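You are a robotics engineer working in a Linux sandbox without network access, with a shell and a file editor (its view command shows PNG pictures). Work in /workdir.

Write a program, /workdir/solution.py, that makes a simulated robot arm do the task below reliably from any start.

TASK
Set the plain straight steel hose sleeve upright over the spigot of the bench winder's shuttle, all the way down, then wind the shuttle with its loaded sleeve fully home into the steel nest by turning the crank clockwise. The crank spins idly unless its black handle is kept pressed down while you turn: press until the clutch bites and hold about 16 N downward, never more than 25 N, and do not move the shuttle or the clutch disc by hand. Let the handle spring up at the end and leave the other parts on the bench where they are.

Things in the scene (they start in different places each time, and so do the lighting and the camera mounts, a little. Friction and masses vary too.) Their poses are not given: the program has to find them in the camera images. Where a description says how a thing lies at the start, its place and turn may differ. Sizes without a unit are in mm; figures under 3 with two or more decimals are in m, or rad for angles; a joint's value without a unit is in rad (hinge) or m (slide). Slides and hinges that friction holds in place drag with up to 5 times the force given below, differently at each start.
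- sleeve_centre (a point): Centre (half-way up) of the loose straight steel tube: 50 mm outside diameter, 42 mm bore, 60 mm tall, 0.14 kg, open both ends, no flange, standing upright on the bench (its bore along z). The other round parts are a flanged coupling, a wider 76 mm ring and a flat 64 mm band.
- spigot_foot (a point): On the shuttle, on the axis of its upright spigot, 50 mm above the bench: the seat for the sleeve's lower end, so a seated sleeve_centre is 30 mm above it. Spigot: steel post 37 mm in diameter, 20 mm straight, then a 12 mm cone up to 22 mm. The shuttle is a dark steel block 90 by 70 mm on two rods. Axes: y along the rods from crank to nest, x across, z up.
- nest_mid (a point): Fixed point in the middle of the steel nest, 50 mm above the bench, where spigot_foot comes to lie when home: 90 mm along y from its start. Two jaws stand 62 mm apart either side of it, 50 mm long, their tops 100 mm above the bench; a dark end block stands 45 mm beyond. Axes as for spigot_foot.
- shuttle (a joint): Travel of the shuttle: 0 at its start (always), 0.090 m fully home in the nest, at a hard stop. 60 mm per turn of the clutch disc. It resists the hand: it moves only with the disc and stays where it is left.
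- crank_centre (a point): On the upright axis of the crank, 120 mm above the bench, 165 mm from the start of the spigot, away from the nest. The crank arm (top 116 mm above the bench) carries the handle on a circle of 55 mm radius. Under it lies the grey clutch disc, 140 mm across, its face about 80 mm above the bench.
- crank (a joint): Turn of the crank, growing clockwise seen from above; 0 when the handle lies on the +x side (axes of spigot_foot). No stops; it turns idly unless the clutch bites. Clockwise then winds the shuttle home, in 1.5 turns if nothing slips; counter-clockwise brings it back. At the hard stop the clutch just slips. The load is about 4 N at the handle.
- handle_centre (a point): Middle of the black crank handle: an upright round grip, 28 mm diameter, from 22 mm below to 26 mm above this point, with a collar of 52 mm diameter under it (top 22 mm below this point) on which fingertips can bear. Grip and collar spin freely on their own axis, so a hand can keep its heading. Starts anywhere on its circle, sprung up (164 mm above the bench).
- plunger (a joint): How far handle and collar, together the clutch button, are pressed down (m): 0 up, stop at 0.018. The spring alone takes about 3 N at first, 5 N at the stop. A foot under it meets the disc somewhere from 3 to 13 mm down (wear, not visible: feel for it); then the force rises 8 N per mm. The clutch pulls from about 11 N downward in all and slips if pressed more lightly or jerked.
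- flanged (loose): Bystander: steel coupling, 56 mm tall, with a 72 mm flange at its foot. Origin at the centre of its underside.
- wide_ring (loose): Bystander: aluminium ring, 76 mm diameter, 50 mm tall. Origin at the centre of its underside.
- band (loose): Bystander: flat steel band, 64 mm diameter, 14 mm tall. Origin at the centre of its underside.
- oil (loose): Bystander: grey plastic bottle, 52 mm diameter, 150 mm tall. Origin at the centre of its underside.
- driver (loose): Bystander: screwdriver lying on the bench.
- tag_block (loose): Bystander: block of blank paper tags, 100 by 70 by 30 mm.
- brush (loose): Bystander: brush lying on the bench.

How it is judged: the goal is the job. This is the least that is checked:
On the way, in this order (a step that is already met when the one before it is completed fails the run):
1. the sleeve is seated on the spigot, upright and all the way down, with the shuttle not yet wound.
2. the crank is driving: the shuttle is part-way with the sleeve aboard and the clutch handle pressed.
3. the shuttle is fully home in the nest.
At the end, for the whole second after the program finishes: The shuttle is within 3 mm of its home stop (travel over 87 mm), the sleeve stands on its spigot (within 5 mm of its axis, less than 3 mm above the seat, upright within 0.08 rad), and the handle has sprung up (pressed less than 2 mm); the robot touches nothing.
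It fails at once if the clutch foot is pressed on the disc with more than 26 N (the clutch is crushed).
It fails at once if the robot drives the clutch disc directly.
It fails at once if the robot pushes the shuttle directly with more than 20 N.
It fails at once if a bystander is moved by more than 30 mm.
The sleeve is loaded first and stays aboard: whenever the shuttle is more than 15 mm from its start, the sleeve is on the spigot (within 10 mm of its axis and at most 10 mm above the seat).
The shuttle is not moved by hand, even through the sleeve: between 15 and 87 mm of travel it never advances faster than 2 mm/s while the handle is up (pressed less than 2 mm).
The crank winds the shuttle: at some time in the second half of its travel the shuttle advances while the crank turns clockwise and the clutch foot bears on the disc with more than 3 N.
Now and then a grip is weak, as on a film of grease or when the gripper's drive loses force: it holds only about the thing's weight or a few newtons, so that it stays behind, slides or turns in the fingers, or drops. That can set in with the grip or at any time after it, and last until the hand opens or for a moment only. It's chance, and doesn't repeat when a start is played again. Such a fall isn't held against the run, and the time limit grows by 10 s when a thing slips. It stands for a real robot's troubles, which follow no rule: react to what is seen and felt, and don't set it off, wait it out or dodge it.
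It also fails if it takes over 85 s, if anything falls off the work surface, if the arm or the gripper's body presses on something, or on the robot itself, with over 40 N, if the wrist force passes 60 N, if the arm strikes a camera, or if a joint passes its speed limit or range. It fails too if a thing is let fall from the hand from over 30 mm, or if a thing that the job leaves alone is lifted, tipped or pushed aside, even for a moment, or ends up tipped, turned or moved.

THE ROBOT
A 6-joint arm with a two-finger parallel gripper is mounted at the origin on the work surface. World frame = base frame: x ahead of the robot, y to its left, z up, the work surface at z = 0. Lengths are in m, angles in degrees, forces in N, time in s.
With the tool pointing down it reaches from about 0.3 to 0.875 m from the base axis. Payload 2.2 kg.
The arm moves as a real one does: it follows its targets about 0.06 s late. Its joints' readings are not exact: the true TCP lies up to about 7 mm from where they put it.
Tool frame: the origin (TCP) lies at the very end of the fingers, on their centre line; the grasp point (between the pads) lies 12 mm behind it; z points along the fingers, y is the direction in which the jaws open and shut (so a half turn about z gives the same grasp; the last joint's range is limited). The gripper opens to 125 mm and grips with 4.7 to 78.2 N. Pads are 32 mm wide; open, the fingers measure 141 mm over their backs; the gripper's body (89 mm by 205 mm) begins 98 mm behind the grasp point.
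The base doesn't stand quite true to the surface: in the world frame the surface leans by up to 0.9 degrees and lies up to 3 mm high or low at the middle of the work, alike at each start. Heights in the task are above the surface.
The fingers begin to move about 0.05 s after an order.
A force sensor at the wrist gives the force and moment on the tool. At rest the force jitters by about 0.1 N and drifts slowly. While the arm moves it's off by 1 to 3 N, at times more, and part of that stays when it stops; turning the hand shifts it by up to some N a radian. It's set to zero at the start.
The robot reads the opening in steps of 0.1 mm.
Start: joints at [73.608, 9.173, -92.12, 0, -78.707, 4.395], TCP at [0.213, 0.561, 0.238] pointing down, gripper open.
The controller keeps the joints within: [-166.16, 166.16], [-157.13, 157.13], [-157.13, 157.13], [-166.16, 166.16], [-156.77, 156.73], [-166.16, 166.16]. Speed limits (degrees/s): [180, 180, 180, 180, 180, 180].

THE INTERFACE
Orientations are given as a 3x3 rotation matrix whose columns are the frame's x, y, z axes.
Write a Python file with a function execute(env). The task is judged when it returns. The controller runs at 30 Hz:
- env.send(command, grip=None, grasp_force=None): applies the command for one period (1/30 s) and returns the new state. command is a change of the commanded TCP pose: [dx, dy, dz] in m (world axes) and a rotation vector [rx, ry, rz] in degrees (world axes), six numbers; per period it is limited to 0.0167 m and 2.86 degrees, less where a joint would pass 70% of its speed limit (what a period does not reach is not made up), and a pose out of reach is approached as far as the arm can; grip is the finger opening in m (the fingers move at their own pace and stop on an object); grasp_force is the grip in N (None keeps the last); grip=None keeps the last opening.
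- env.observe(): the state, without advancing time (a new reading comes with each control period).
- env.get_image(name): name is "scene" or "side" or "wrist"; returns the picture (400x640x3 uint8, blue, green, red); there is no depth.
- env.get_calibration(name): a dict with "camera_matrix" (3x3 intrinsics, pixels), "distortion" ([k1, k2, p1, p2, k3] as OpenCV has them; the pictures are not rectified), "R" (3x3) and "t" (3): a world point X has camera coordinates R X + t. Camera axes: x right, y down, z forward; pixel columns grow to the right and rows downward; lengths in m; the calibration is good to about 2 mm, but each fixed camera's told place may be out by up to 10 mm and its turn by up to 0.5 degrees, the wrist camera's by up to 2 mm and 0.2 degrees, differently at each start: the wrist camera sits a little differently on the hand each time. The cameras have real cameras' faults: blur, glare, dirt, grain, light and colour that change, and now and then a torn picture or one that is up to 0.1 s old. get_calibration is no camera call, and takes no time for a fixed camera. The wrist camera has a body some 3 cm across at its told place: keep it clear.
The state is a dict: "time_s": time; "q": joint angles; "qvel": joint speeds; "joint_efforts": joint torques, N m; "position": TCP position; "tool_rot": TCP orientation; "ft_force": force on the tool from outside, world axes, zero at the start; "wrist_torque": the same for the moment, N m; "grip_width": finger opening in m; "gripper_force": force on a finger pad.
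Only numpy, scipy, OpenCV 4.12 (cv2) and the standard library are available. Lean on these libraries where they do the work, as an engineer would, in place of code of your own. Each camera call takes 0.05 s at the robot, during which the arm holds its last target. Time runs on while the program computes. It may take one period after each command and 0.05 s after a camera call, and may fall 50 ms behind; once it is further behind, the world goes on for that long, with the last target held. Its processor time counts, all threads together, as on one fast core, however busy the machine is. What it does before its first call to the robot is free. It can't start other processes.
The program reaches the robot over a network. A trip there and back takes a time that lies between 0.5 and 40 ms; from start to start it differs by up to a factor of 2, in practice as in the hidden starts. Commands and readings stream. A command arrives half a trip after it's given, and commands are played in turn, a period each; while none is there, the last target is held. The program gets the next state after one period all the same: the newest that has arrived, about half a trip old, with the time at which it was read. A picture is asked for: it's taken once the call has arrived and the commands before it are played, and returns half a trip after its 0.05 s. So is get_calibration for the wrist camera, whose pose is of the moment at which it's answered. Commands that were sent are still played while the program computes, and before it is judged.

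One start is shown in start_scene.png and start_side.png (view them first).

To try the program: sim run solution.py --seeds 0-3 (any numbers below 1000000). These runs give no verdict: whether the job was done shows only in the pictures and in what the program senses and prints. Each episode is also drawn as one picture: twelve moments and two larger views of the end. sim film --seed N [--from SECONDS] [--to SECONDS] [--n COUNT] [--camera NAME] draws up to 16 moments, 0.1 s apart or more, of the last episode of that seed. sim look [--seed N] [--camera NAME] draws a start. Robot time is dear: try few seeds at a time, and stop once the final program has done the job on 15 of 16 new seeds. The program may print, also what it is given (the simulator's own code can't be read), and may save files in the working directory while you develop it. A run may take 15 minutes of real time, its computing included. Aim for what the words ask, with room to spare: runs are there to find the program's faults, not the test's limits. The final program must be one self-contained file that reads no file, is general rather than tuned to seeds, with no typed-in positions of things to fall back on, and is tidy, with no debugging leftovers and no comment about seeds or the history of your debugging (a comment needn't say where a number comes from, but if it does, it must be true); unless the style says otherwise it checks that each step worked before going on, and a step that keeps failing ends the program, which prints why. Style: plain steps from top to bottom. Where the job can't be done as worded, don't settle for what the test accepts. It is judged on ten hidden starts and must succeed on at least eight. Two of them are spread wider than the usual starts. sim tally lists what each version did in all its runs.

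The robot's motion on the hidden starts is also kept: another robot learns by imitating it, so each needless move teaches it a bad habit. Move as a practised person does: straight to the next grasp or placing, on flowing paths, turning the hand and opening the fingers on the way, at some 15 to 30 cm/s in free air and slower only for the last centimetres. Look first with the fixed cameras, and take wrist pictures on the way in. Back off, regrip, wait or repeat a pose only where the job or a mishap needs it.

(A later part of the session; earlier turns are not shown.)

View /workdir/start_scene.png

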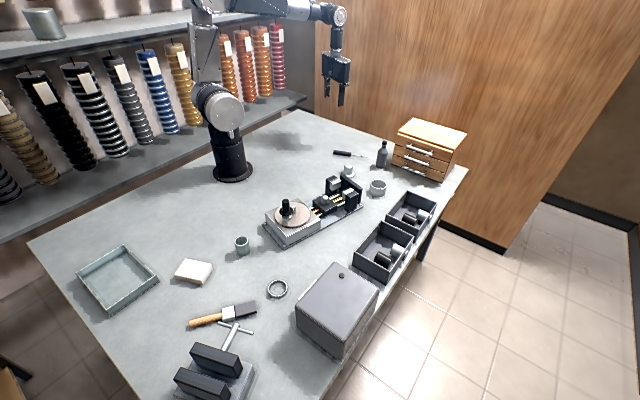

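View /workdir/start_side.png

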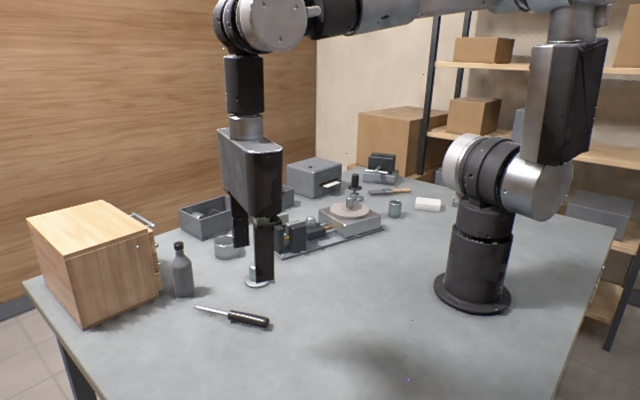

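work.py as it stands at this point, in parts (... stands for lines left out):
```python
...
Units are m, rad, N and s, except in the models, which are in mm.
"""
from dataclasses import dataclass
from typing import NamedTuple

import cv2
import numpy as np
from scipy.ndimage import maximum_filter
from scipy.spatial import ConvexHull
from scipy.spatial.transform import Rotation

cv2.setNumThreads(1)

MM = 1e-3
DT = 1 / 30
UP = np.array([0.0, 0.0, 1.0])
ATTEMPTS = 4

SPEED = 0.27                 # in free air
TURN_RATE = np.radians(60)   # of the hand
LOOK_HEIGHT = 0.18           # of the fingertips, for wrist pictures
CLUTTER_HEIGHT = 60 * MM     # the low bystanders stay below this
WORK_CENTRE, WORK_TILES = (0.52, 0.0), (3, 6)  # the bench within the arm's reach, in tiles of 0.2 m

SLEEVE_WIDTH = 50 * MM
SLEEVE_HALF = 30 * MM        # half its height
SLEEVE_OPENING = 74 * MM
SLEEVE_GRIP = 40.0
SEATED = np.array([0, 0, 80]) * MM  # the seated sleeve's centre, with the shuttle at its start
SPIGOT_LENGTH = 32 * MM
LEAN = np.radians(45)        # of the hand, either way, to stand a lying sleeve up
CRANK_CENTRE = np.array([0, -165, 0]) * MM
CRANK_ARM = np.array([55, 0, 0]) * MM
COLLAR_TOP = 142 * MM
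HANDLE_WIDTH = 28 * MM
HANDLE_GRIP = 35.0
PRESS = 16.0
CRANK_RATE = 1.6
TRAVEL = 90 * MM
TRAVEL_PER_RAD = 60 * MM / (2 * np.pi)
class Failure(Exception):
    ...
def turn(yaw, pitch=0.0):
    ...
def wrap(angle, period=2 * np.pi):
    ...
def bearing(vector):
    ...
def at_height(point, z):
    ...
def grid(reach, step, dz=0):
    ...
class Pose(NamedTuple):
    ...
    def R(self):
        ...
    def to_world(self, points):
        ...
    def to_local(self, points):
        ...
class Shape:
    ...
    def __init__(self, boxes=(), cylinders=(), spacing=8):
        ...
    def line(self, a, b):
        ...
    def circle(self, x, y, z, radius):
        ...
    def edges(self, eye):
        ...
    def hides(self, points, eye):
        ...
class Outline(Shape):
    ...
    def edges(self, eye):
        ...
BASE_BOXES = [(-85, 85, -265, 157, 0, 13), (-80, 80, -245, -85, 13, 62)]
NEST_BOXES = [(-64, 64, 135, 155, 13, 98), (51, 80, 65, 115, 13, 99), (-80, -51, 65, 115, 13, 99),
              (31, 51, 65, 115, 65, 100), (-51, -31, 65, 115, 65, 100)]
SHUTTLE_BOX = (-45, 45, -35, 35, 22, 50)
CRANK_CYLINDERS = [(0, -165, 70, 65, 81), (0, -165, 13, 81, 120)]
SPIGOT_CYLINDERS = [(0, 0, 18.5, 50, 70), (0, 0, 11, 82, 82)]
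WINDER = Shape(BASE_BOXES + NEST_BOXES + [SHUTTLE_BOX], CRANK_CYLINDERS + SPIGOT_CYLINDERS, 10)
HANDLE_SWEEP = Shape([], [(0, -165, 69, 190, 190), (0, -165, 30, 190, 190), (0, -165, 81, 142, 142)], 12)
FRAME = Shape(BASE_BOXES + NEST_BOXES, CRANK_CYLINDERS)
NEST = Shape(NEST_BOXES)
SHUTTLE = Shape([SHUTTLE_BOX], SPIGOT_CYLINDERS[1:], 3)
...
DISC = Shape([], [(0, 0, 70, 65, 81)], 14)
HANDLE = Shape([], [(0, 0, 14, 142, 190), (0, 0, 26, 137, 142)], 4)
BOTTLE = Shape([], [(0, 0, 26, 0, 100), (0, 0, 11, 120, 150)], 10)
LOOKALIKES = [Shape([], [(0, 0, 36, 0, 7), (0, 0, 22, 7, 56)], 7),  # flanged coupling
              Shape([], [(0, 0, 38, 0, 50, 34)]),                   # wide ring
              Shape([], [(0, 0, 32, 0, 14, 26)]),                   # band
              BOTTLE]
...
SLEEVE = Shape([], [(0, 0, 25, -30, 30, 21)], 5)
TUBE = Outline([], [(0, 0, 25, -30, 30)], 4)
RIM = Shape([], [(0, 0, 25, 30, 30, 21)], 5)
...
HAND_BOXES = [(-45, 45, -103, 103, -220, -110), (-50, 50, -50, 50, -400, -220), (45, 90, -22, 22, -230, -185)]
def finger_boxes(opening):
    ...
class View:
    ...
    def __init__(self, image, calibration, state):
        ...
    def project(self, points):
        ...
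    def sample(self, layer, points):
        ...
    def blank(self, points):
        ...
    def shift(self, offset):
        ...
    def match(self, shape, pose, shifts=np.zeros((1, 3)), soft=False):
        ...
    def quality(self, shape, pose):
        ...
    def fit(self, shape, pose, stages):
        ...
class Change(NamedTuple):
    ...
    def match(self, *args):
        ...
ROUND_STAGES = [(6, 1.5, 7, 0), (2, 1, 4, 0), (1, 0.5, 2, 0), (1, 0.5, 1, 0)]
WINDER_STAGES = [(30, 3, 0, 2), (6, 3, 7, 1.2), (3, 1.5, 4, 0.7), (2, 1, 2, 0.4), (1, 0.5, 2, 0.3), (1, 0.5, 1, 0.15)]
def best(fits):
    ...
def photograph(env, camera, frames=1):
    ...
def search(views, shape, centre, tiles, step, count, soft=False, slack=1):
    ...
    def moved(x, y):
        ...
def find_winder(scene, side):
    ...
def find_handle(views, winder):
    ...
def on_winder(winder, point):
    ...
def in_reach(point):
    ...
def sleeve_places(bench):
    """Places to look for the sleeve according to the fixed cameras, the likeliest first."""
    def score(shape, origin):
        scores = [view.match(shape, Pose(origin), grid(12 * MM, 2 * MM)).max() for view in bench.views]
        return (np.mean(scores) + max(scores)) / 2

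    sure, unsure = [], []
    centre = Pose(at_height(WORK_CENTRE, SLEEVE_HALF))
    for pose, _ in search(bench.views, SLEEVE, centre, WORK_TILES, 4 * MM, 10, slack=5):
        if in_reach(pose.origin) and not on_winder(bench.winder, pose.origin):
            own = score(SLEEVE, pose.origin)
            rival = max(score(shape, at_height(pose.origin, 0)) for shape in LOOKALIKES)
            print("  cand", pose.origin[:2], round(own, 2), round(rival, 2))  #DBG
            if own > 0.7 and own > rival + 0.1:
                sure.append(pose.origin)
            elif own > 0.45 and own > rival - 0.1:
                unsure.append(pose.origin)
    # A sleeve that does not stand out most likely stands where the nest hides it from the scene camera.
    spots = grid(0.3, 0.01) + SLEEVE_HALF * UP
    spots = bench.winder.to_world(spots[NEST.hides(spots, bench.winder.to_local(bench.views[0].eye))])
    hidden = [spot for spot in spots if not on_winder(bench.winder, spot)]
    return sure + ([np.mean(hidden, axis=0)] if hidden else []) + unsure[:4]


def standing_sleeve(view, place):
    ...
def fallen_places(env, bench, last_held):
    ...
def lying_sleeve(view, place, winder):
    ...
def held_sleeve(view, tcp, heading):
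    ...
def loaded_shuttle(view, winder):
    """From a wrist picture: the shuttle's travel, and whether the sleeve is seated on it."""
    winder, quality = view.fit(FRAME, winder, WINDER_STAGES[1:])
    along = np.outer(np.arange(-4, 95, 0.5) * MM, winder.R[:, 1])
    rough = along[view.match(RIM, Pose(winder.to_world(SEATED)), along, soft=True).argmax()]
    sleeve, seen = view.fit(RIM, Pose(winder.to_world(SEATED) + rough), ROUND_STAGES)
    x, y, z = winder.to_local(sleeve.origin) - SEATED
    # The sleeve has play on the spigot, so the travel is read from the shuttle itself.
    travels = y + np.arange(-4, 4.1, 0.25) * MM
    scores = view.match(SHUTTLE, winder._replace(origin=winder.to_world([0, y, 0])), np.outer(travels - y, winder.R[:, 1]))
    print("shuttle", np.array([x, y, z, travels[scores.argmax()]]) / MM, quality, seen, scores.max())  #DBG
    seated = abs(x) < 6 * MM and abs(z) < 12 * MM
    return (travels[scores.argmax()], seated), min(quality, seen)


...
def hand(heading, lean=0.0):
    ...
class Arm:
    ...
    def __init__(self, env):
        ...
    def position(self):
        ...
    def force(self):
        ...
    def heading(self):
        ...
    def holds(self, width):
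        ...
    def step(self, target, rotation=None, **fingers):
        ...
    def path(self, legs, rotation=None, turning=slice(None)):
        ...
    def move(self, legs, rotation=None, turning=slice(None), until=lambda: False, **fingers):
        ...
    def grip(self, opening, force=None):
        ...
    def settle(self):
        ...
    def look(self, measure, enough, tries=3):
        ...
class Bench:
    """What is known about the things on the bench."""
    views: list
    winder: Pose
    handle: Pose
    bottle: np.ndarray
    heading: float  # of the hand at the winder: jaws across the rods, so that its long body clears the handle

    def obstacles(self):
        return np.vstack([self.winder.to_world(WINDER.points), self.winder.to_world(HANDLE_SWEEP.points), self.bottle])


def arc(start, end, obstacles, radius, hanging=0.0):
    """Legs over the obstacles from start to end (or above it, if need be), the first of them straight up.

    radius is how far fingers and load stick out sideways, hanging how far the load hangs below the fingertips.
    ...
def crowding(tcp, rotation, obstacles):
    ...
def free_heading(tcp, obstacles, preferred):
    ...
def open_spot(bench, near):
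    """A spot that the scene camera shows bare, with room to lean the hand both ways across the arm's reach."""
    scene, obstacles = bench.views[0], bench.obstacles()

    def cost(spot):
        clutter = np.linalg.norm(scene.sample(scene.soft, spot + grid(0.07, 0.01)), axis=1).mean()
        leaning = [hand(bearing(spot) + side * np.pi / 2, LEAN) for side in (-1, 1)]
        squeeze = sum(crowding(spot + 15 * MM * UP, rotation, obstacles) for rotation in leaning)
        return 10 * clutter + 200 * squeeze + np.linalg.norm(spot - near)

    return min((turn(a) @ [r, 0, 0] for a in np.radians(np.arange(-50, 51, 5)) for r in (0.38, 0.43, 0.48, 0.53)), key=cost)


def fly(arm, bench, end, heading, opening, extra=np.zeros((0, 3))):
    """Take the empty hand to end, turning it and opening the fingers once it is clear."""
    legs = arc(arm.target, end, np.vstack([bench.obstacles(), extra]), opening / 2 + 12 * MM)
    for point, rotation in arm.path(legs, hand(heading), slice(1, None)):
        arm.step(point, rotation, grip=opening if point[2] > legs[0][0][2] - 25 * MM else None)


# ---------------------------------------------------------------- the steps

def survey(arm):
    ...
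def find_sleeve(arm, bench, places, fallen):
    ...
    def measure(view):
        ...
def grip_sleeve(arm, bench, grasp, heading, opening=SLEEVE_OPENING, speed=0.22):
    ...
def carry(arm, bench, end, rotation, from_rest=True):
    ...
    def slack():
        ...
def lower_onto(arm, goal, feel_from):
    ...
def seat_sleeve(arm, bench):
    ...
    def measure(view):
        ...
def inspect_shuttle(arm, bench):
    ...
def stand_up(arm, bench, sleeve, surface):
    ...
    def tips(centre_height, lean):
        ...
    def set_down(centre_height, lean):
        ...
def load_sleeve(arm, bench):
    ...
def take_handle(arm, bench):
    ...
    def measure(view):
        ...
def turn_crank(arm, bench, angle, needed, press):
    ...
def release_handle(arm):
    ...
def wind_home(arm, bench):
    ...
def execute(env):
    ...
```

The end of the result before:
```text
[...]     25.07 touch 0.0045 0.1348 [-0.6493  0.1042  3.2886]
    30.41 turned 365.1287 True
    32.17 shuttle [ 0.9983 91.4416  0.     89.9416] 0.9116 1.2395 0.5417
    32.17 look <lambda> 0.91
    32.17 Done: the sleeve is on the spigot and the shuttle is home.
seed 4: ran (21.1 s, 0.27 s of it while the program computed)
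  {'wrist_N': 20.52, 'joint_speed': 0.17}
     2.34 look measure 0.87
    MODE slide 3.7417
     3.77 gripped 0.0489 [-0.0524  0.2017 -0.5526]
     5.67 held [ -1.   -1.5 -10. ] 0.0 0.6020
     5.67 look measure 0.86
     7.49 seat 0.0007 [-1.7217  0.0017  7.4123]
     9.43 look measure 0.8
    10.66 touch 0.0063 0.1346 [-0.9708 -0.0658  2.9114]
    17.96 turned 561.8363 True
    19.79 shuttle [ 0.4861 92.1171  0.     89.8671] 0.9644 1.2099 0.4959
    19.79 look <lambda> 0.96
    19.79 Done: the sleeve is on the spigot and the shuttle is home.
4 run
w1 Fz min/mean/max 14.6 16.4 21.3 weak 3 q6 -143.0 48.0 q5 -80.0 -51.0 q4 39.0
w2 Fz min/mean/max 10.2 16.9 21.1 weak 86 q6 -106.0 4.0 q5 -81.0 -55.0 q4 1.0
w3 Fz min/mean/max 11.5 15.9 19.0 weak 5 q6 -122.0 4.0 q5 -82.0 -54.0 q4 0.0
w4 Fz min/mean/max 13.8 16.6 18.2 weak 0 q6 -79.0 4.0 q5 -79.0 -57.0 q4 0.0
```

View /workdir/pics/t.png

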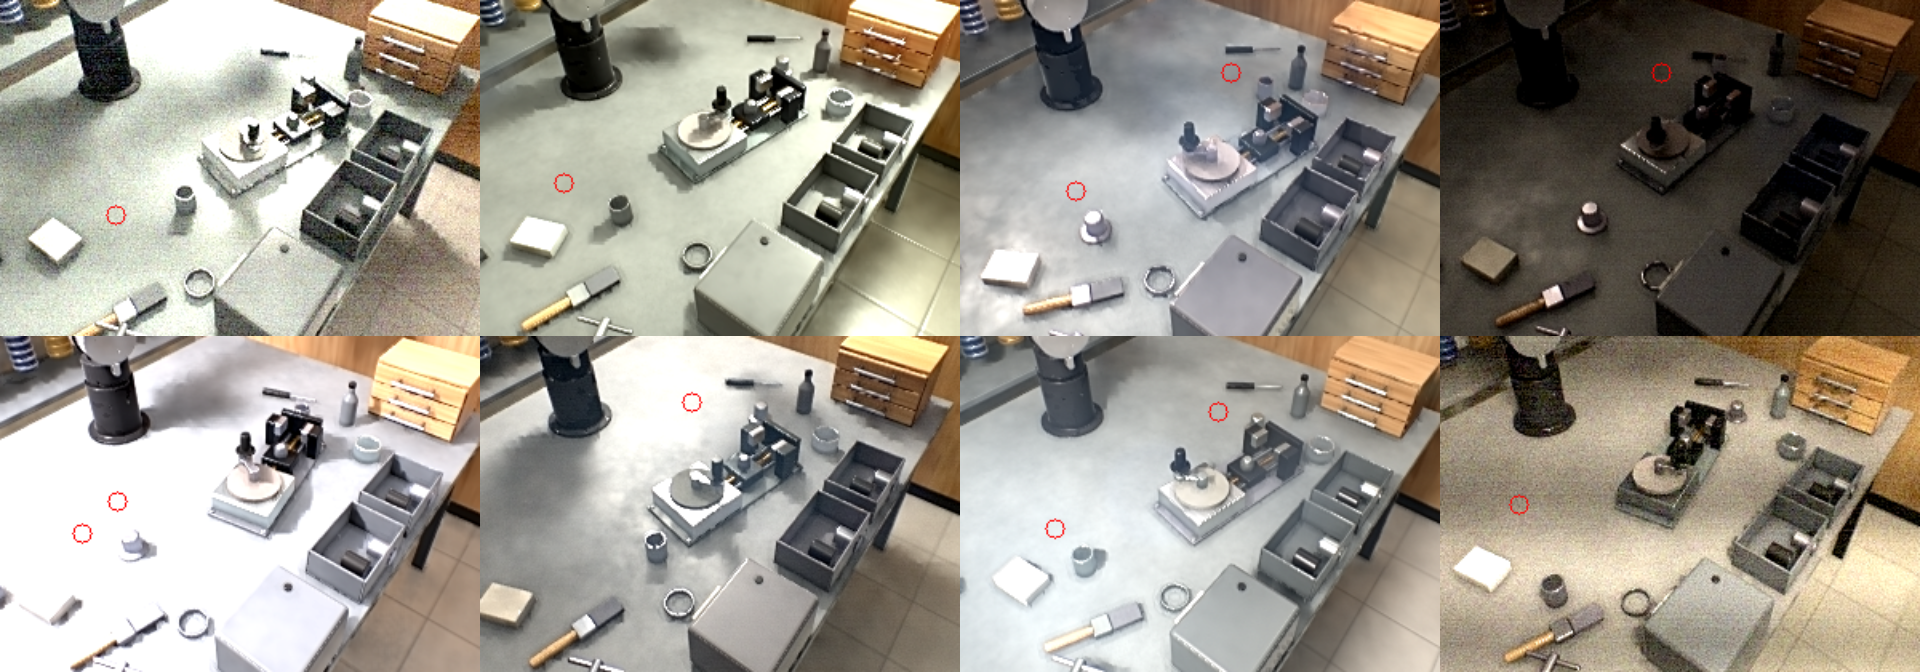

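```bash
cd /workdir; python3 -c "
import pickle,numpy as np
np.set_printoptions(precision=3,suppress=True,linewidth=150)
sh,log=pickle.load(open('data/w3.pkl','rb'))
for c,k,s in log:
    if 5.8<s['time_s']<6.5: print(round(s['time_s'],2),s['position'],s['ft_force'],round(s['grip_width'],4),round(s['gripper_force'],1))
"; sed -n '/^# -* the steps/,$p' work.py
```

```text
5.83 [ 0.421 -0.27   0.03 ] [-0.403  0.167 -0.002] 0.05 40.1
5.87 [ 0.421 -0.27   0.03 ] [ 0.172 -0.205 -0.395] 0.05 40.0
5.9 [ 0.421 -0.27   0.03 ] [-0.155 -0.15  -0.045] 0.05 40.0
5.93 [ 0.421 -0.27   0.03 ] [ 0.109 -0.02  -0.115] 0.05 40.0
5.97 [ 0.421 -0.27   0.03 ] [ 0.055 -0.007  0.13 ] 0.05 40.0
6.0 [ 0.421 -0.27   0.03 ] [-0.11  -0.183 -0.032] 0.05 40.0
6.03 [ 0.421 -0.27   0.03 ] [ 0.108 -0.319 -1.176] 0.05 40.0
6.07 [ 0.421 -0.27   0.03 ] [ 1.06  -0.783 -2.778] 0.05 40.0
6.1 [ 0.42  -0.269  0.031] [ 0.581 -0.407 -3.349] 0.05 40.0
6.13 [ 0.418 -0.269  0.033] [ 0.036 -0.494 -3.93 ] 0.05 40.0
6.17 [ 0.417 -0.268  0.037] [-0.949 -0.034 -4.475] 0.05 40.0
6.2 [ 0.416 -0.267  0.042] [-1.474 -0.142 -4.585] 0.05 40.0
6.23 [ 0.416 -0.268  0.049] [-1.614  0.183 -3.427] 0.0502 16.6
6.27 [ 0.417 -0.268  0.058] [-0.626  1.16  -2.364] 0.0489 10.2
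6.3 [ 0.418 -0.269  0.067] [-0.226  0.231 -1.383] 0.0487 9.0
6.33 [ 0.419 -0.269  0.077] [-0.234  0.119 -1.159] 0.0426 0.0
6.37 [ 0.42  -0.269  0.087] [ 0.071  0.581 -0.278] 0.0243 0.0
6.4 [ 0.42  -0.269  0.096] [ 0.524  0.156 -0.501] 0.0121 0.0
6.43 [ 0.421 -0.269  0.105] [-1.192 -0.074  1.545] 0.006 0.0
6.47 [ 0.422 -0.269  0.112] [-0.269  0.245  3.927] 0.003 0.0
# ---------------------------------------------------------------- the steps

def survey(arm):
    """Find the winder, its handle and the tall bottle with the fixed cameras."""
    for _ in range(ATTEMPTS):
        scene, side = views = [photograph(arm.env, camera, 2) for camera in ("scene", "side")]
        winder, quality = find_winder(scene, side)
        print("winder", winder, quality)  #DBG
        if quality > 0.3:
            break
    else:
        raise Failure("the fixed cameras do not show the winder")
    # Both cameras are a little out of place; make them agree about the winder.
    side.shift(winder.origin - side.fit(WINDER, winder, [(48, 4, 0, 0), (4, 2, 0, 0)])[0].origin)
    (bottle, _), = search(views, BOTTLE, Pose(at_height(WORK_CENTRE, 0)), WORK_TILES, 5 * MM, 1, slack=3)
    print("bottle", bottle.origin, _)  #DBG
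    heading = arm.heading + wrap(winder.yaw + np.pi / 2 - arm.heading, np.pi)
    return Bench(views, winder, find_handle(views, winder), bottle.to_world(BOTTLE.points), heading)


def find_sleeve(arm, bench, places, fallen):
    """Fly to each place in turn until the wrist camera shows the sleeve, which stands unless it may have fallen."""
    def measure(view):
        standing = standing_sleeve(view, place)
        return standing if standing[1] > 0.7 or not fallen else lying_sleeve(view, place, bench.winder)

    for place in places:
        heading = free_heading(at_height(place, SLEEVE_HALF), bench.obstacles(), bench.heading)
        fly(arm, bench, at_height(place, LOOK_HEIGHT + 0.03 * fallen), heading, 0.11)
        sleeve = arm.look(measure, 0.6, tries=2)
        if sleeve is not None:
            return sleeve
    raise Failure("the sleeve is not to be seen anywhere on the open bench")


def grip_sleeve(arm, bench, grasp, heading, opening=SLEEVE_OPENING, speed=0.22):
    """Come down on the sleeve and close the fingers with their tips at grasp. True if it is between them."""
    legs = arc(arm.target, grasp + 0.1 * UP, bench.obstacles(), opening / 2)
    arm.move(legs + [(grasp + 25 * MM * UP, speed), (grasp, min(speed, 0.1))], hand(heading), slice(len(legs)),
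             until=lambda: arm.force[2] > 8, grip=opening)
    if arm.position[2] > grasp[2] + 15 * MM:
        return False
    arm.grip(0, SLEEVE_GRIP)
    print("gripped", arm.state["grip_width"], arm.force)  #DBG
    return arm.holds(SLEEVE_WIDTH)


def carry(arm, bench, end, rotation, from_rest=True):
    """Take the held sleeve to end. False if it is lost on the way.

    If the pads go slack as it leaves its place of rest, it is put back and gripped again.
    """
    start = arm.target

    def slack():
        return from_rest and arm.position[2] < start[2] + 20 * MM and arm.state["gripper_force"] < SLEEVE_GRIP / 4

    for _ in range(ATTEMPTS):
        legs = arc(start, end, bench.obstacles(), 38 * MM, SLEEVE_HALF)
        if arm.move(legs, rotation, slice(1, None), until=lambda: slack() or not arm.holds(SLEEVE_WIDTH)):
            return True
        if not arm.holds(SLEEVE_WIDTH):
            break
        print("The grip is weak; gripping again.")
        arm.move([(start, 0.08)], until=lambda: arm.force[2] > 6 or not arm.holds(SLEEVE_WIDTH))
        if not arm.holds(SLEEVE_WIDTH):
            break
        arm.grip(SLEEVE_OPENING)
        arm.move([(start, 0.08)])
        arm.grip(0, SLEEVE_GRIP)
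    return False


def lower_onto(arm, goal, feel_from):
    """Lower the held sleeve until it bears on something, giving way to sideways forces from feel_from above goal.

    Gives the height above goal at which it came to rest, or None if nothing was felt.
    """
    entry = goal + feel_from * UP
    for point, _ in arm.path([(entry + 30 * MM * UP, SPEED), (entry, 0.15), (goal - 0.02 * UP, 0.05)]):
        arm.step(point)
        if point[2] < entry[2] - 3 * MM or arm.force[2] > 8 or not arm.holds(SLEEVE_WIDTH):
            break
    firm = 0
    for _ in range(120):
        force, height = arm.force, arm.position[2] - goal[2]
        firm = firm + 1 if force[2] > 2.5 else 0
        if firm >= (3 if height < 10 * MM else 30):
            return height
        if height < -14 * MM or not arm.holds(SLEEVE_WIDTH):
            return None
        sideways = np.clip(2 * MM * (force[:2] - force[:2].clip(-1, 1)), -0.015, 0.015)
        down = np.interp(height, [6 * MM, 16 * MM], [0.016, 0.05]) * np.clip(1 - force[2] / 5, -0.2, 1)
        arm.step(arm.target + np.r_[sideways, -down] * DT)
    return height


def seat_sleeve(arm, bench):
    """Carry the held sleeve to the spigot, push it down and let go. True if it was felt to reach the seat."""
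    def measure(view):
        sleeve = held_sleeve(view, arm.position, arm.heading)
        view.blank(sleeve.to_world(1.1 * SLEEVE.points))
        winder, quality = view.fit(WINDER, bench.winder, WINDER_STAGES)
        print("winder", winder, quality)  #DBG
        return (sleeve, winder), quality

    for attempt in range(ATTEMPTS):
        if not carry(arm, bench, at_height(bench.winder.origin, LOOK_HEIGHT), hand(bench.heading), attempt == 0):
            return False
        found = arm.look(measure, 0.4)
        if found is None:
            raise Failure("the wrist camera does not show the spigot")
        sleeve, bench.winder = found
        hold = arm.position - sleeve.origin
        if abs(sleeve.pitch) > np.radians(5):
            hold = Rotation.from_matrix(turn(arm.heading) @ sleeve.R.T).apply(hold)
            arm.move([(arm.target, SPEED)], hand(arm.heading, -sleeve.pitch))
            arm.settle()
        height = lower_onto(arm, bench.winder.to_world(SEATED) + hold, SPIGOT_LENGTH + 10 * MM)
        print("seat", height, arm.force)  #DBG
        if height is None or height < 10 * MM:
            arm.grip(SLEEVE_OPENING)
            return height is not None
    raise Failure("the sleeve does not go down over the spigot")


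def inspect_shuttle(arm, bench):
    """Look down on the shuttle. Gives its travel and whether it is seen to carry the seated sleeve."""
    over = bench.winder.to_world([0, 0.07, 0]) - turn(bench.heading) @ [0.04, 0, 0]
    fly(arm, bench, at_height(over, LOOK_HEIGHT + 0.02), bench.heading, 0.1, bench.winder.to_world(SLEEVE.points + SEATED))
    return arm.look(lambda view: loaded_shuttle(view, bench.winder), 0.5) or (None, False)


def stand_up(arm, bench, sleeve, surface):
    """Lay the lying sleeve on an open spot, take it again with the hand leaning one way, and lean it the other way."""
    spot = at_height(open_spot(bench, sleeve.origin), surface)
    print("spot", spot)  #DBG

    def tips(centre_height, lean):
        return spot + centre_height * UP - 8 * MM * turn(heading, lean) @ UP

    def set_down(centre_height, lean):
        arm.move([(tips(centre_height + 45 * MM, lean), 0.15)], hand(heading, lean))
        arm.settle()
        lower_onto(arm, tips(centre_height, lean), 12 * MM)
        arm.grip(SLEEVE_OPENING)

    heading = bearing(sleeve.origin) + wrap(sleeve.yaw - bearing(sleeve.origin), np.pi)
    grasp = at_height(sleeve.origin, surface + SLEEVE_WIDTH / 2 - 8 * MM)
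    opening = SLEEVE_OPENING if crowding(grasp, hand(heading), bench.obstacles()) else 84 * MM
    # It may have rolled up against something, so the fingers feel their way down.
    if not grip_sleeve(arm, bench, grasp, heading, opening, speed=0.05):
        return
    heading = bearing(spot) + np.copysign(np.pi / 2, heading - bearing(spot))
    if not carry(arm, bench, spot + 0.1 * UP, hand(heading)):
        return
    set_down(SLEEVE_WIDTH / 2, 0)
    arm.move([(tips(SLEEVE_WIDTH / 2 + 3 * MM, LEAN), 0.05)], hand(heading, LEAN))
    arm.grip(0, SLEEVE_GRIP)
    arm.move([(arm.target + 40 * MM * UP, 0.15)])
    set_down(SLEEVE_HALF, -LEAN)
    arm.move([(arm.target + 70 * MM * UP, 0.15), (spot + LOOK_HEIGHT * UP, 0.15)], hand(heading), slice(1, None))


def load_sleeve(arm, bench):
    """Get the sleeve from the bench onto the spigot."""
    sleeve = find_sleeve(arm, bench, sleeve_places(bench), fallen=False)
    surface = sleeve.origin[2] - SLEEVE_HALF + 3 * MM
    for _ in range(ATTEMPTS + 1):
        if sleeve.pitch:
            print("The sleeve has fallen over; standing it up.")
            stand_up(arm, bench, sleeve, surface)
        else:
            grasp = sleeve.origin + 3 * MM * UP
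            heading = free_heading(grasp, bench.obstacles(), arm.heading)
            if grip_sleeve(arm, bench, grasp, heading) and seat_sleeve(arm, bench):
                return
            print("The sleeve has slipped; looking for it.")
        arm.grip(SLEEVE_OPENING)
        last_held = arm.target
        if np.linalg.norm((last_held - bench.winder.origin)[:2]) < 0.04 and inspect_shuttle(arm, bench)[1]:
            return
        sleeve = find_sleeve(arm, bench, fallen_places(arm.env, bench, last_held), fallen=True)
    raise Failure("the sleeve keeps slipping out of the fingers")


def take_handle(arm, bench):
    """Set the fingertips on the handle's collar. Gives the handle's direction from the crank's axis, or None."""
    def measure(view):
        winder, quality = view.fit(FRAME, bench.winder, WINDER_STAGES[1:])
        handle, seen = view.fit(HANDLE, find_handle([view], winder), ROUND_STAGES[1:])
        print("handle", winder, quality, handle.origin, seen, np.linalg.norm((handle.origin - winder.to_world(CRANK_CENTRE))[:2]))  #DBG
        return (winder, handle), min(quality, seen - 0.15)

    for lookout in (at_height(bench.handle.origin, 0.22), at_height(bench.winder.to_world(CRANK_CENTRE), 0.3)):
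        fly(arm, bench, lookout, bench.heading, 0.09, bench.winder.to_world(SLEEVE.points + SEATED))
        found = arm.look(measure, 0.35)
        if found is not None:
            break
    else:
        raise Failure("the wrist camera does not show the handle")
    bench.winder, bench.handle = found
    collar = at_height(bench.handle.origin, bench.winder.origin[2] + COLLAR_TOP)
    for point, _ in arm.path([(collar + 72 * MM * UP, 0.15), (collar + 15 * MM * UP, 0.13), (collar - 14 * MM * UP, 0.028)]):
        height = arm.position[2] - collar[2]
        arm.step(point, grip=HANDLE_WIDTH + (7 if height < 45 * MM else 28) * MM, grasp_force=10)
        if arm.force[2] > (2.6 if height < 14 * MM else 7):
            print("touch", height, arm.position[2], arm.force)  #DBG
            return bearing(bench.handle.origin - bench.winder.to_world(CRANK_CENTRE)) if height < 20 * MM else None
    return None


def turn_crank(arm, bench, angle, needed, press):
    """Grip the handle, press it and turn it clockwise by the needed angle, until the stop is felt.

    The hand follows the crank's circle, whose centre gives way to the radial force and whose height
    holds the downward force. Gives the angle turned, and whether the stop was felt.
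    """
    centre = arm.target - turn(angle) @ CRANK_ARM
    lowest = arm.position[2] - 21 * MM
    turned = rate = 0.0
    loads, stop_felt = [], False
    for i in range(600):
        outward, backward, downward = arm.force @ turn(angle)
        if (i > 12 and not arm.holds(HANDLE_WIDTH)) or arm.position[2] < lowest or np.hypot(outward, backward) > 25:
            print("The handle slipped or stuck; letting go of it.")
            break
        if rate > 0.5:
            loads.append(backward)
        # At the hard stop the load jumps to the force at which the clutch slips.
        if turned > needed - 0.4 and len(loads) > 12 and min(loads[-3:]) > np.median(loads[-25:-4]) + 1.3:
            stop_felt = True
        finished = stop_felt or turned > needed + 1.6
        if finished and rate == 0:
            break
        biting = downward > (press - 2.5 if rate == 0 else press - 5)
        wanted = np.interp(needed - turned, [0.1, 0.8], [0.65, 1]) * CRANK_RATE if biting and not finished else 0
        rate = np.clip(wanted, rate - 5 * DT, rate + 2.5 * DT)
        angle -= rate * DT
        turned += rate * DT
        sink = np.clip(1.5 * MM * (press - downward), -0.02, 0.012)
        centre = centre + DT * turn(angle) @ [1.0 * MM * outward, 0, -sink]
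        arm.step(centre + turn(angle) @ CRANK_ARM, grip=0, grasp_force=HANDLE_GRIP)
    bench.handle = Pose(at_height(arm.position, bench.handle.origin[2]))
    return turned, stop_felt


def release_handle(arm):
    """Ease off the handle, so that neither it nor the arm jumps, then open the fingers."""
    for _ in range(15):
        if np.linalg.norm(arm.force) < 6:
            break
        arm.step(arm.target + DT * (2.5 * MM * arm.force).clip(-0.03, 0.03))
    arm.grip(HANDLE_WIDTH + 15 * MM)


def wind_home(arm, bench):
    """Crank until the wrist camera shows the shuttle at its home stop."""
    travel, press = 0.0, PRESS
    for _ in range(ATTEMPTS):
        angle = take_handle(arm, bench)
        if angle is None:
            continue
        turned, stop_felt = turn_crank(arm, bench, angle, (TRAVEL - travel) / TRAVEL_PER_RAD, press)
        print("turned", np.degrees(turned), stop_felt)  #DBG
        release_handle(arm)
        expected = min(TRAVEL, travel + turned * TRAVEL_PER_RAD)
        travel, loaded = inspect_shuttle(arm, bench)
        if not loaded:
            raise Failure("the sleeve is not seen on the shuttle")
        if travel > TRAVEL - (2.5 if stop_felt else 1.5) * MM:
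            return
        print(f"The shuttle is only at {travel / MM:.0f} mm; winding on.")
        if travel < expected - 5 * MM:
            press = min(press + 1.5, 19)
    raise Failure("the shuttle does not come home")


def execute(env):
    arm = Arm(env)
    try:
        bench = survey(arm)
        load_sleeve(arm, bench)
        wind_home(arm, bench)
        print("Done: the sleeve is on the spigot and the shuttle is home.")
    except Failure as reason:
        print(f"Stopped: {reason}.")
```

```bash
cd /workdir; python3 - <<'E'
s=open('work.py').read()
def rep(a,b):
    global s
    assert s.count(a)==1,(s.count(a),a); s=s.replace(a,b)
def block(start,end,new):
    global s
    a=s.index(start); b=s.index(end,a); s=s[:a]+new+s[b:]
block("def carry","def lower_onto",'''def carry(arm, bench, end, heading):
    """Take the held sleeve to end. False if it is lost on the way."""
    legs = arc(arm.target, end, bench.obstacles(), 38 * MM, SLEEVE_HALF)
    return arm.move(legs, hand(heading), slice(1, None), until=lambda: not arm.holds(SLEEVE_WIDTH))


''')
rep('''    for attempt in range(ATTEMPTS):
        if not carry(arm, bench, at_height(bench.winder.origin, LOOK_HEIGHT), hand(bench.heading), attempt == 0):''','''    for _ in range(ATTEMPTS):
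        if not carry(arm, bench, at_height(bench.winder.origin, LOOK_HEIGHT), bench.heading):''')
rep("spot + 0.1 * UP, hand(heading)):","spot + 0.1 * UP, heading):")
rep('''    heading = arm.heading + wrap(winder.yaw + np.pi / 2 - arm.heading, np.pi)
''','''    # Of the two headings with the jaws across the rods, take the nearer one that the last joint can keep at the crank.
    easy = min(arm.heading, bearing(winder.to_world(CRANK_CENTRE)) + np.radians(65))
    heading = easy + wrap(winder.yaw + np.pi / 2 - easy, np.pi)
''')
rep('''    for place in places:
        heading = free''','''    for i, place in enumerate(places):
        heading = free''')
rep("at_height(place, LOOK_HEIGHT + 0.03 * fallen), heading, 0.11)","at_height(place, WIDE_LOOK_HEIGHT if fallen or i else LOOK_HEIGHT), heading, 0.11)")
rep("CLUTTER_HEIGHT = 60","WIDE_LOOK_HEIGHT = 0.22      # the same when searching, and over the handle\nCLUTTER_HEIGHT = 60")
rep("at_height(bench.handle.origin, 0.22), at_height(bench.winder.to_world(CRANK_CENTRE), 0.3)):","at_height(bench.handle.origin, WIDE_LOOK_HEIGHT), bench.winder.to_world(CRANK_CENTRE + 0.3 * UP)):")
rep('''            elif own > 0.45 and own > rival - 0.1:
                unsure.append(pose.origin)''','''            elif own > 0.45 and own > rival - 0.1:
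                unsure.append((own - rival, pose.origin))''')
rep('''    return sure + ([np.mean(hidden, axis=0)] if hidden else []) + unsure[:4]
''','''    behind_nest = [np.mean(hidden, axis=0)] if hidden else []
    doubtful = [place for _, place in sorted(unsure, key=lambda u: -u[0])[:3]]
    whole_reach = [turn(a) @ [0.55, 0, 0] for a in np.radians(np.arange(50, -51, -20))]
    return sure + behind_nest + doubtful + whole_reach
''')
rep('''            if grip_sleeve(arm, bench, grasp, heading) and seat_sleeve(arm, bench):
                return
            print("The sleeve has slipped; looking for it.")''','''            if grip_sleeve(arm, bench, grasp, heading) and seat_sleeve(arm, bench):
                return
            print("The sleeve was missed or has slipped; looking for it.")''')
rep('''        if travel > TRAVEL - (2.5 if stop_felt else 1.5) * MM:
            return
''','''        if travel > TRAVEL - (2.5 if stop_felt else 1.5) * MM:
            return travel
''')
rep('''"""Crank until the wrist camera shows the shuttle at its home stop."""''','''"""Crank until the wrist camera shows the shuttle at its home stop. Gives the travel seen."""''')
rep('''        wind_home(arm, bench)
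        print("Done: the sleeve is on the spigot and the shuttle is home.")''','''        travel = wind_home(arm, bench)
        print(f"Done: the sleeve is on the spigot and the shuttle is home, at {travel / MM:.1f} mm.")''')
rep('''    def obstacles(self):
        return np.vstack([self.winder.to_world(WINDER.points), self.winder.to_world(HANDLE_SWEEP.points), self.bottle])
''','''    def obstacles(self):
        return np.vstack([self.winder.to_world(WINDER.points), self.winder.to_world(HANDLE_SWEEP.points), self.bottle])
''')
# The handle's sweep and the nest are no lower than the seated sleeve's top by more than the path margin allows.
rep('''def fly(arm, bench, end, heading, opening, extra=np.zeros((0, 3))):
    """Take the empty hand to end, turning it and opening the fingers once it is clear."""
    legs = arc(arm.target, end, np.vstack([bench.obstacles(), extra]), opening / 2 + 12 * MM)
''','''def fly(arm, bench, end, heading, opening):
    """Take the empty hand to end, turning it and opening the fingers once it is clear."""
    obstacles = np.vstack([bench.obstacles(), bench.winder.to_world(SLEEVE.points + SEATED)])
    legs = arc(arm.target, end, obstacles, opening / 2 + 12 * MM)
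''')
s=s.replace(", bench.winder.to_world(SLEEVE.points + SEATED))\n    return arm.look",")\n    return arm.look").replace("0.09, bench.winder.to_world(SLEEVE.points + SEATED))","0.09)")
rep('''    travels = y + np.arange(-4, 4.1, 0.25) * MM
    scores = view.match(SHUTTLE, winder._replace(origin=winder.to_world([0, y, 0])), np.outer(travels - y, winder.R[:, 1]))
''','''    play = np.arange(-4, 4.1, 0.25) * MM
    scores = view.match(SHUTTLE, Pose(winder.to_world([0, y, 0]), winder.yaw), np.outer(play, winder.R[:, 1]))
''')
s=s.replace("travels[scores.argmax()]","y + play[scores.argmax()]")
rep('''    return min((turn(a) @ [r, 0, 0] for a in np.radians(np.arange(-50, 51, 5)) for r in (0.38, 0.43, 0.48, 0.53)), key=cost)
''','''    spots = [turn(a) @ [r, 0, 0] for a in np.radians(np.arange(-50, 51, 5)) for r in (0.38, 0.43, 0.48, 0.53)]
    return min(spots, key=cost)
''')
rep('''    for point, _ in arm.path([(collar + 72 * MM * UP, 0.15), (collar + 15 * MM * UP, 0.13), (collar - 14 * MM * UP, 0.028)]):
''','''    # The fingers narrow once they are beside the grip, so that their tips land on the collar.
    for point, _ in arm.path([(collar + z * MM * UP, speed) for z, speed in ((72, 0.15), (15, 0.13), (-14, 0.028))]):
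''')
rep('''        if abs(sleeve.pitch) > np.radians(5):
''','''        if abs(sleeve.pitch) > np.radians(5):  # it has swung in the fingers: lean the hand to bring it upright
''')
rep("from scipy.ndimage","from scipy.ndimage")
open('work.py','w').write(s)
open('solution.py','w').write(''.join(l for l in s.splitlines(True) if '#DBG' not in l))
E
awk 'length>120{print FILENAME": "FNR": "length}' solution.py; wc -l solution.py; python3 -c "import solution"; time sim run solution.py --seeds 100-107 | grep -v printed
```

```text
873 solution.py
seed 100: ran (21.22 s, 0.3 s of it while the program computed)
  peaks (forces smoothed over 0.04 s; joint_speed as a share of its limit): {'wrist_N': 20.19, 'joint_speed': 0.18}
    Done: the sleeve is on the spigot and the shuttle is home, at 90.0 mm.
seed 101: ran (22.71 s, 0.28 s of it while the program computed)
  peaks (forces smoothed over 0.04 s; joint_speed as a share of its limit): {'wrist_N': 19.96, 'joint_speed': 0.23}
    Done: the sleeve is on the spigot and the shuttle is home, at 90.1 mm.
seed 102: ran (25.53 s, 0.29 s of it while the program computed)
  peaks (forces smoothed over 0.04 s; joint_speed as a share of its limit): {'wrist_N': 20.18, 'joint_speed': 0.25}
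    Done: the sleeve is on the spigot and the shuttle is home, at 89.1 mm.
seed 103: ran (23.16 s, 0.45 s of it while the program computed)
  peaks (forces smoothed over 0.04 s; joint_speed as a share of its limit): {'wrist_N': 2.74, 'joint_speed': 0.28}
    Stopped: the sleeve is not to be seen anywhere on the open bench.
seed 104: ran (25.16 s, 0.25 s of it while the program computed)
  peaks (forces smoothed over 0.04 s; joint_speed as a share of its limit): {'wrist_N': 24.77, 'joint_speed': 0.27}
    Done: the sleeve is on the spigot and the shuttle is home, at 89.6 mm.
seed 105: ran (25.26 s, 0.23 s of it while the program computed)
  peaks (forces smoothed over 0.04 s; joint_speed as a share of its limit): {'wrist_N': 21.69, 'joint_speed': 0.28}
    Done: the sleeve is on the spigot and the shuttle is home, at 90.2 mm.
seed 106: ran (27.67 s, 0.23 s of it while the program computed)
  peaks (forces smoothed over 0.04 s; joint_speed as a share of its limit): {'wrist_N': 19.88, 'joint_speed': 0.3}
    The sleeve was missed or has slipped; looking for it.
    Done: the sleeve is on the spigot and the shuttle is home, at 89.9 mm.
seed 107: ran (24.72 s, 0.28 s of it while the program computed)
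  peaks (forces smoothed over 0.04 s; joint_speed as a share of its limit): {'wrist_N': 20.43, 'joint_speed': 0.3}
    Done: the sleeve is on the spigot and the shuttle is home, at 90.7 mm.
seed 100 drawn, picture: /workdir/pics/film_60_100.png
seed 101 drawn, picture: /workdir/pics/film_60_101.png
seed 102 drawn, picture: /workdir/pics/film_60_102.png
seed 103 drawn, picture: /workdir/pics/film_60_103.png
seed 104 drawn, picture: /workdir/pics/film_60_104.png
seed 105 drawn, picture: /workdir/pics/film_60_105.png
seed 106 drawn, picture: /workdir/pics/film_60_106.png
seed 107 drawn, picture: /workdir/pics/film_60_107.png
8 run

real	4m56.856s
user	0m0.050s
sys	0m0.064s
```

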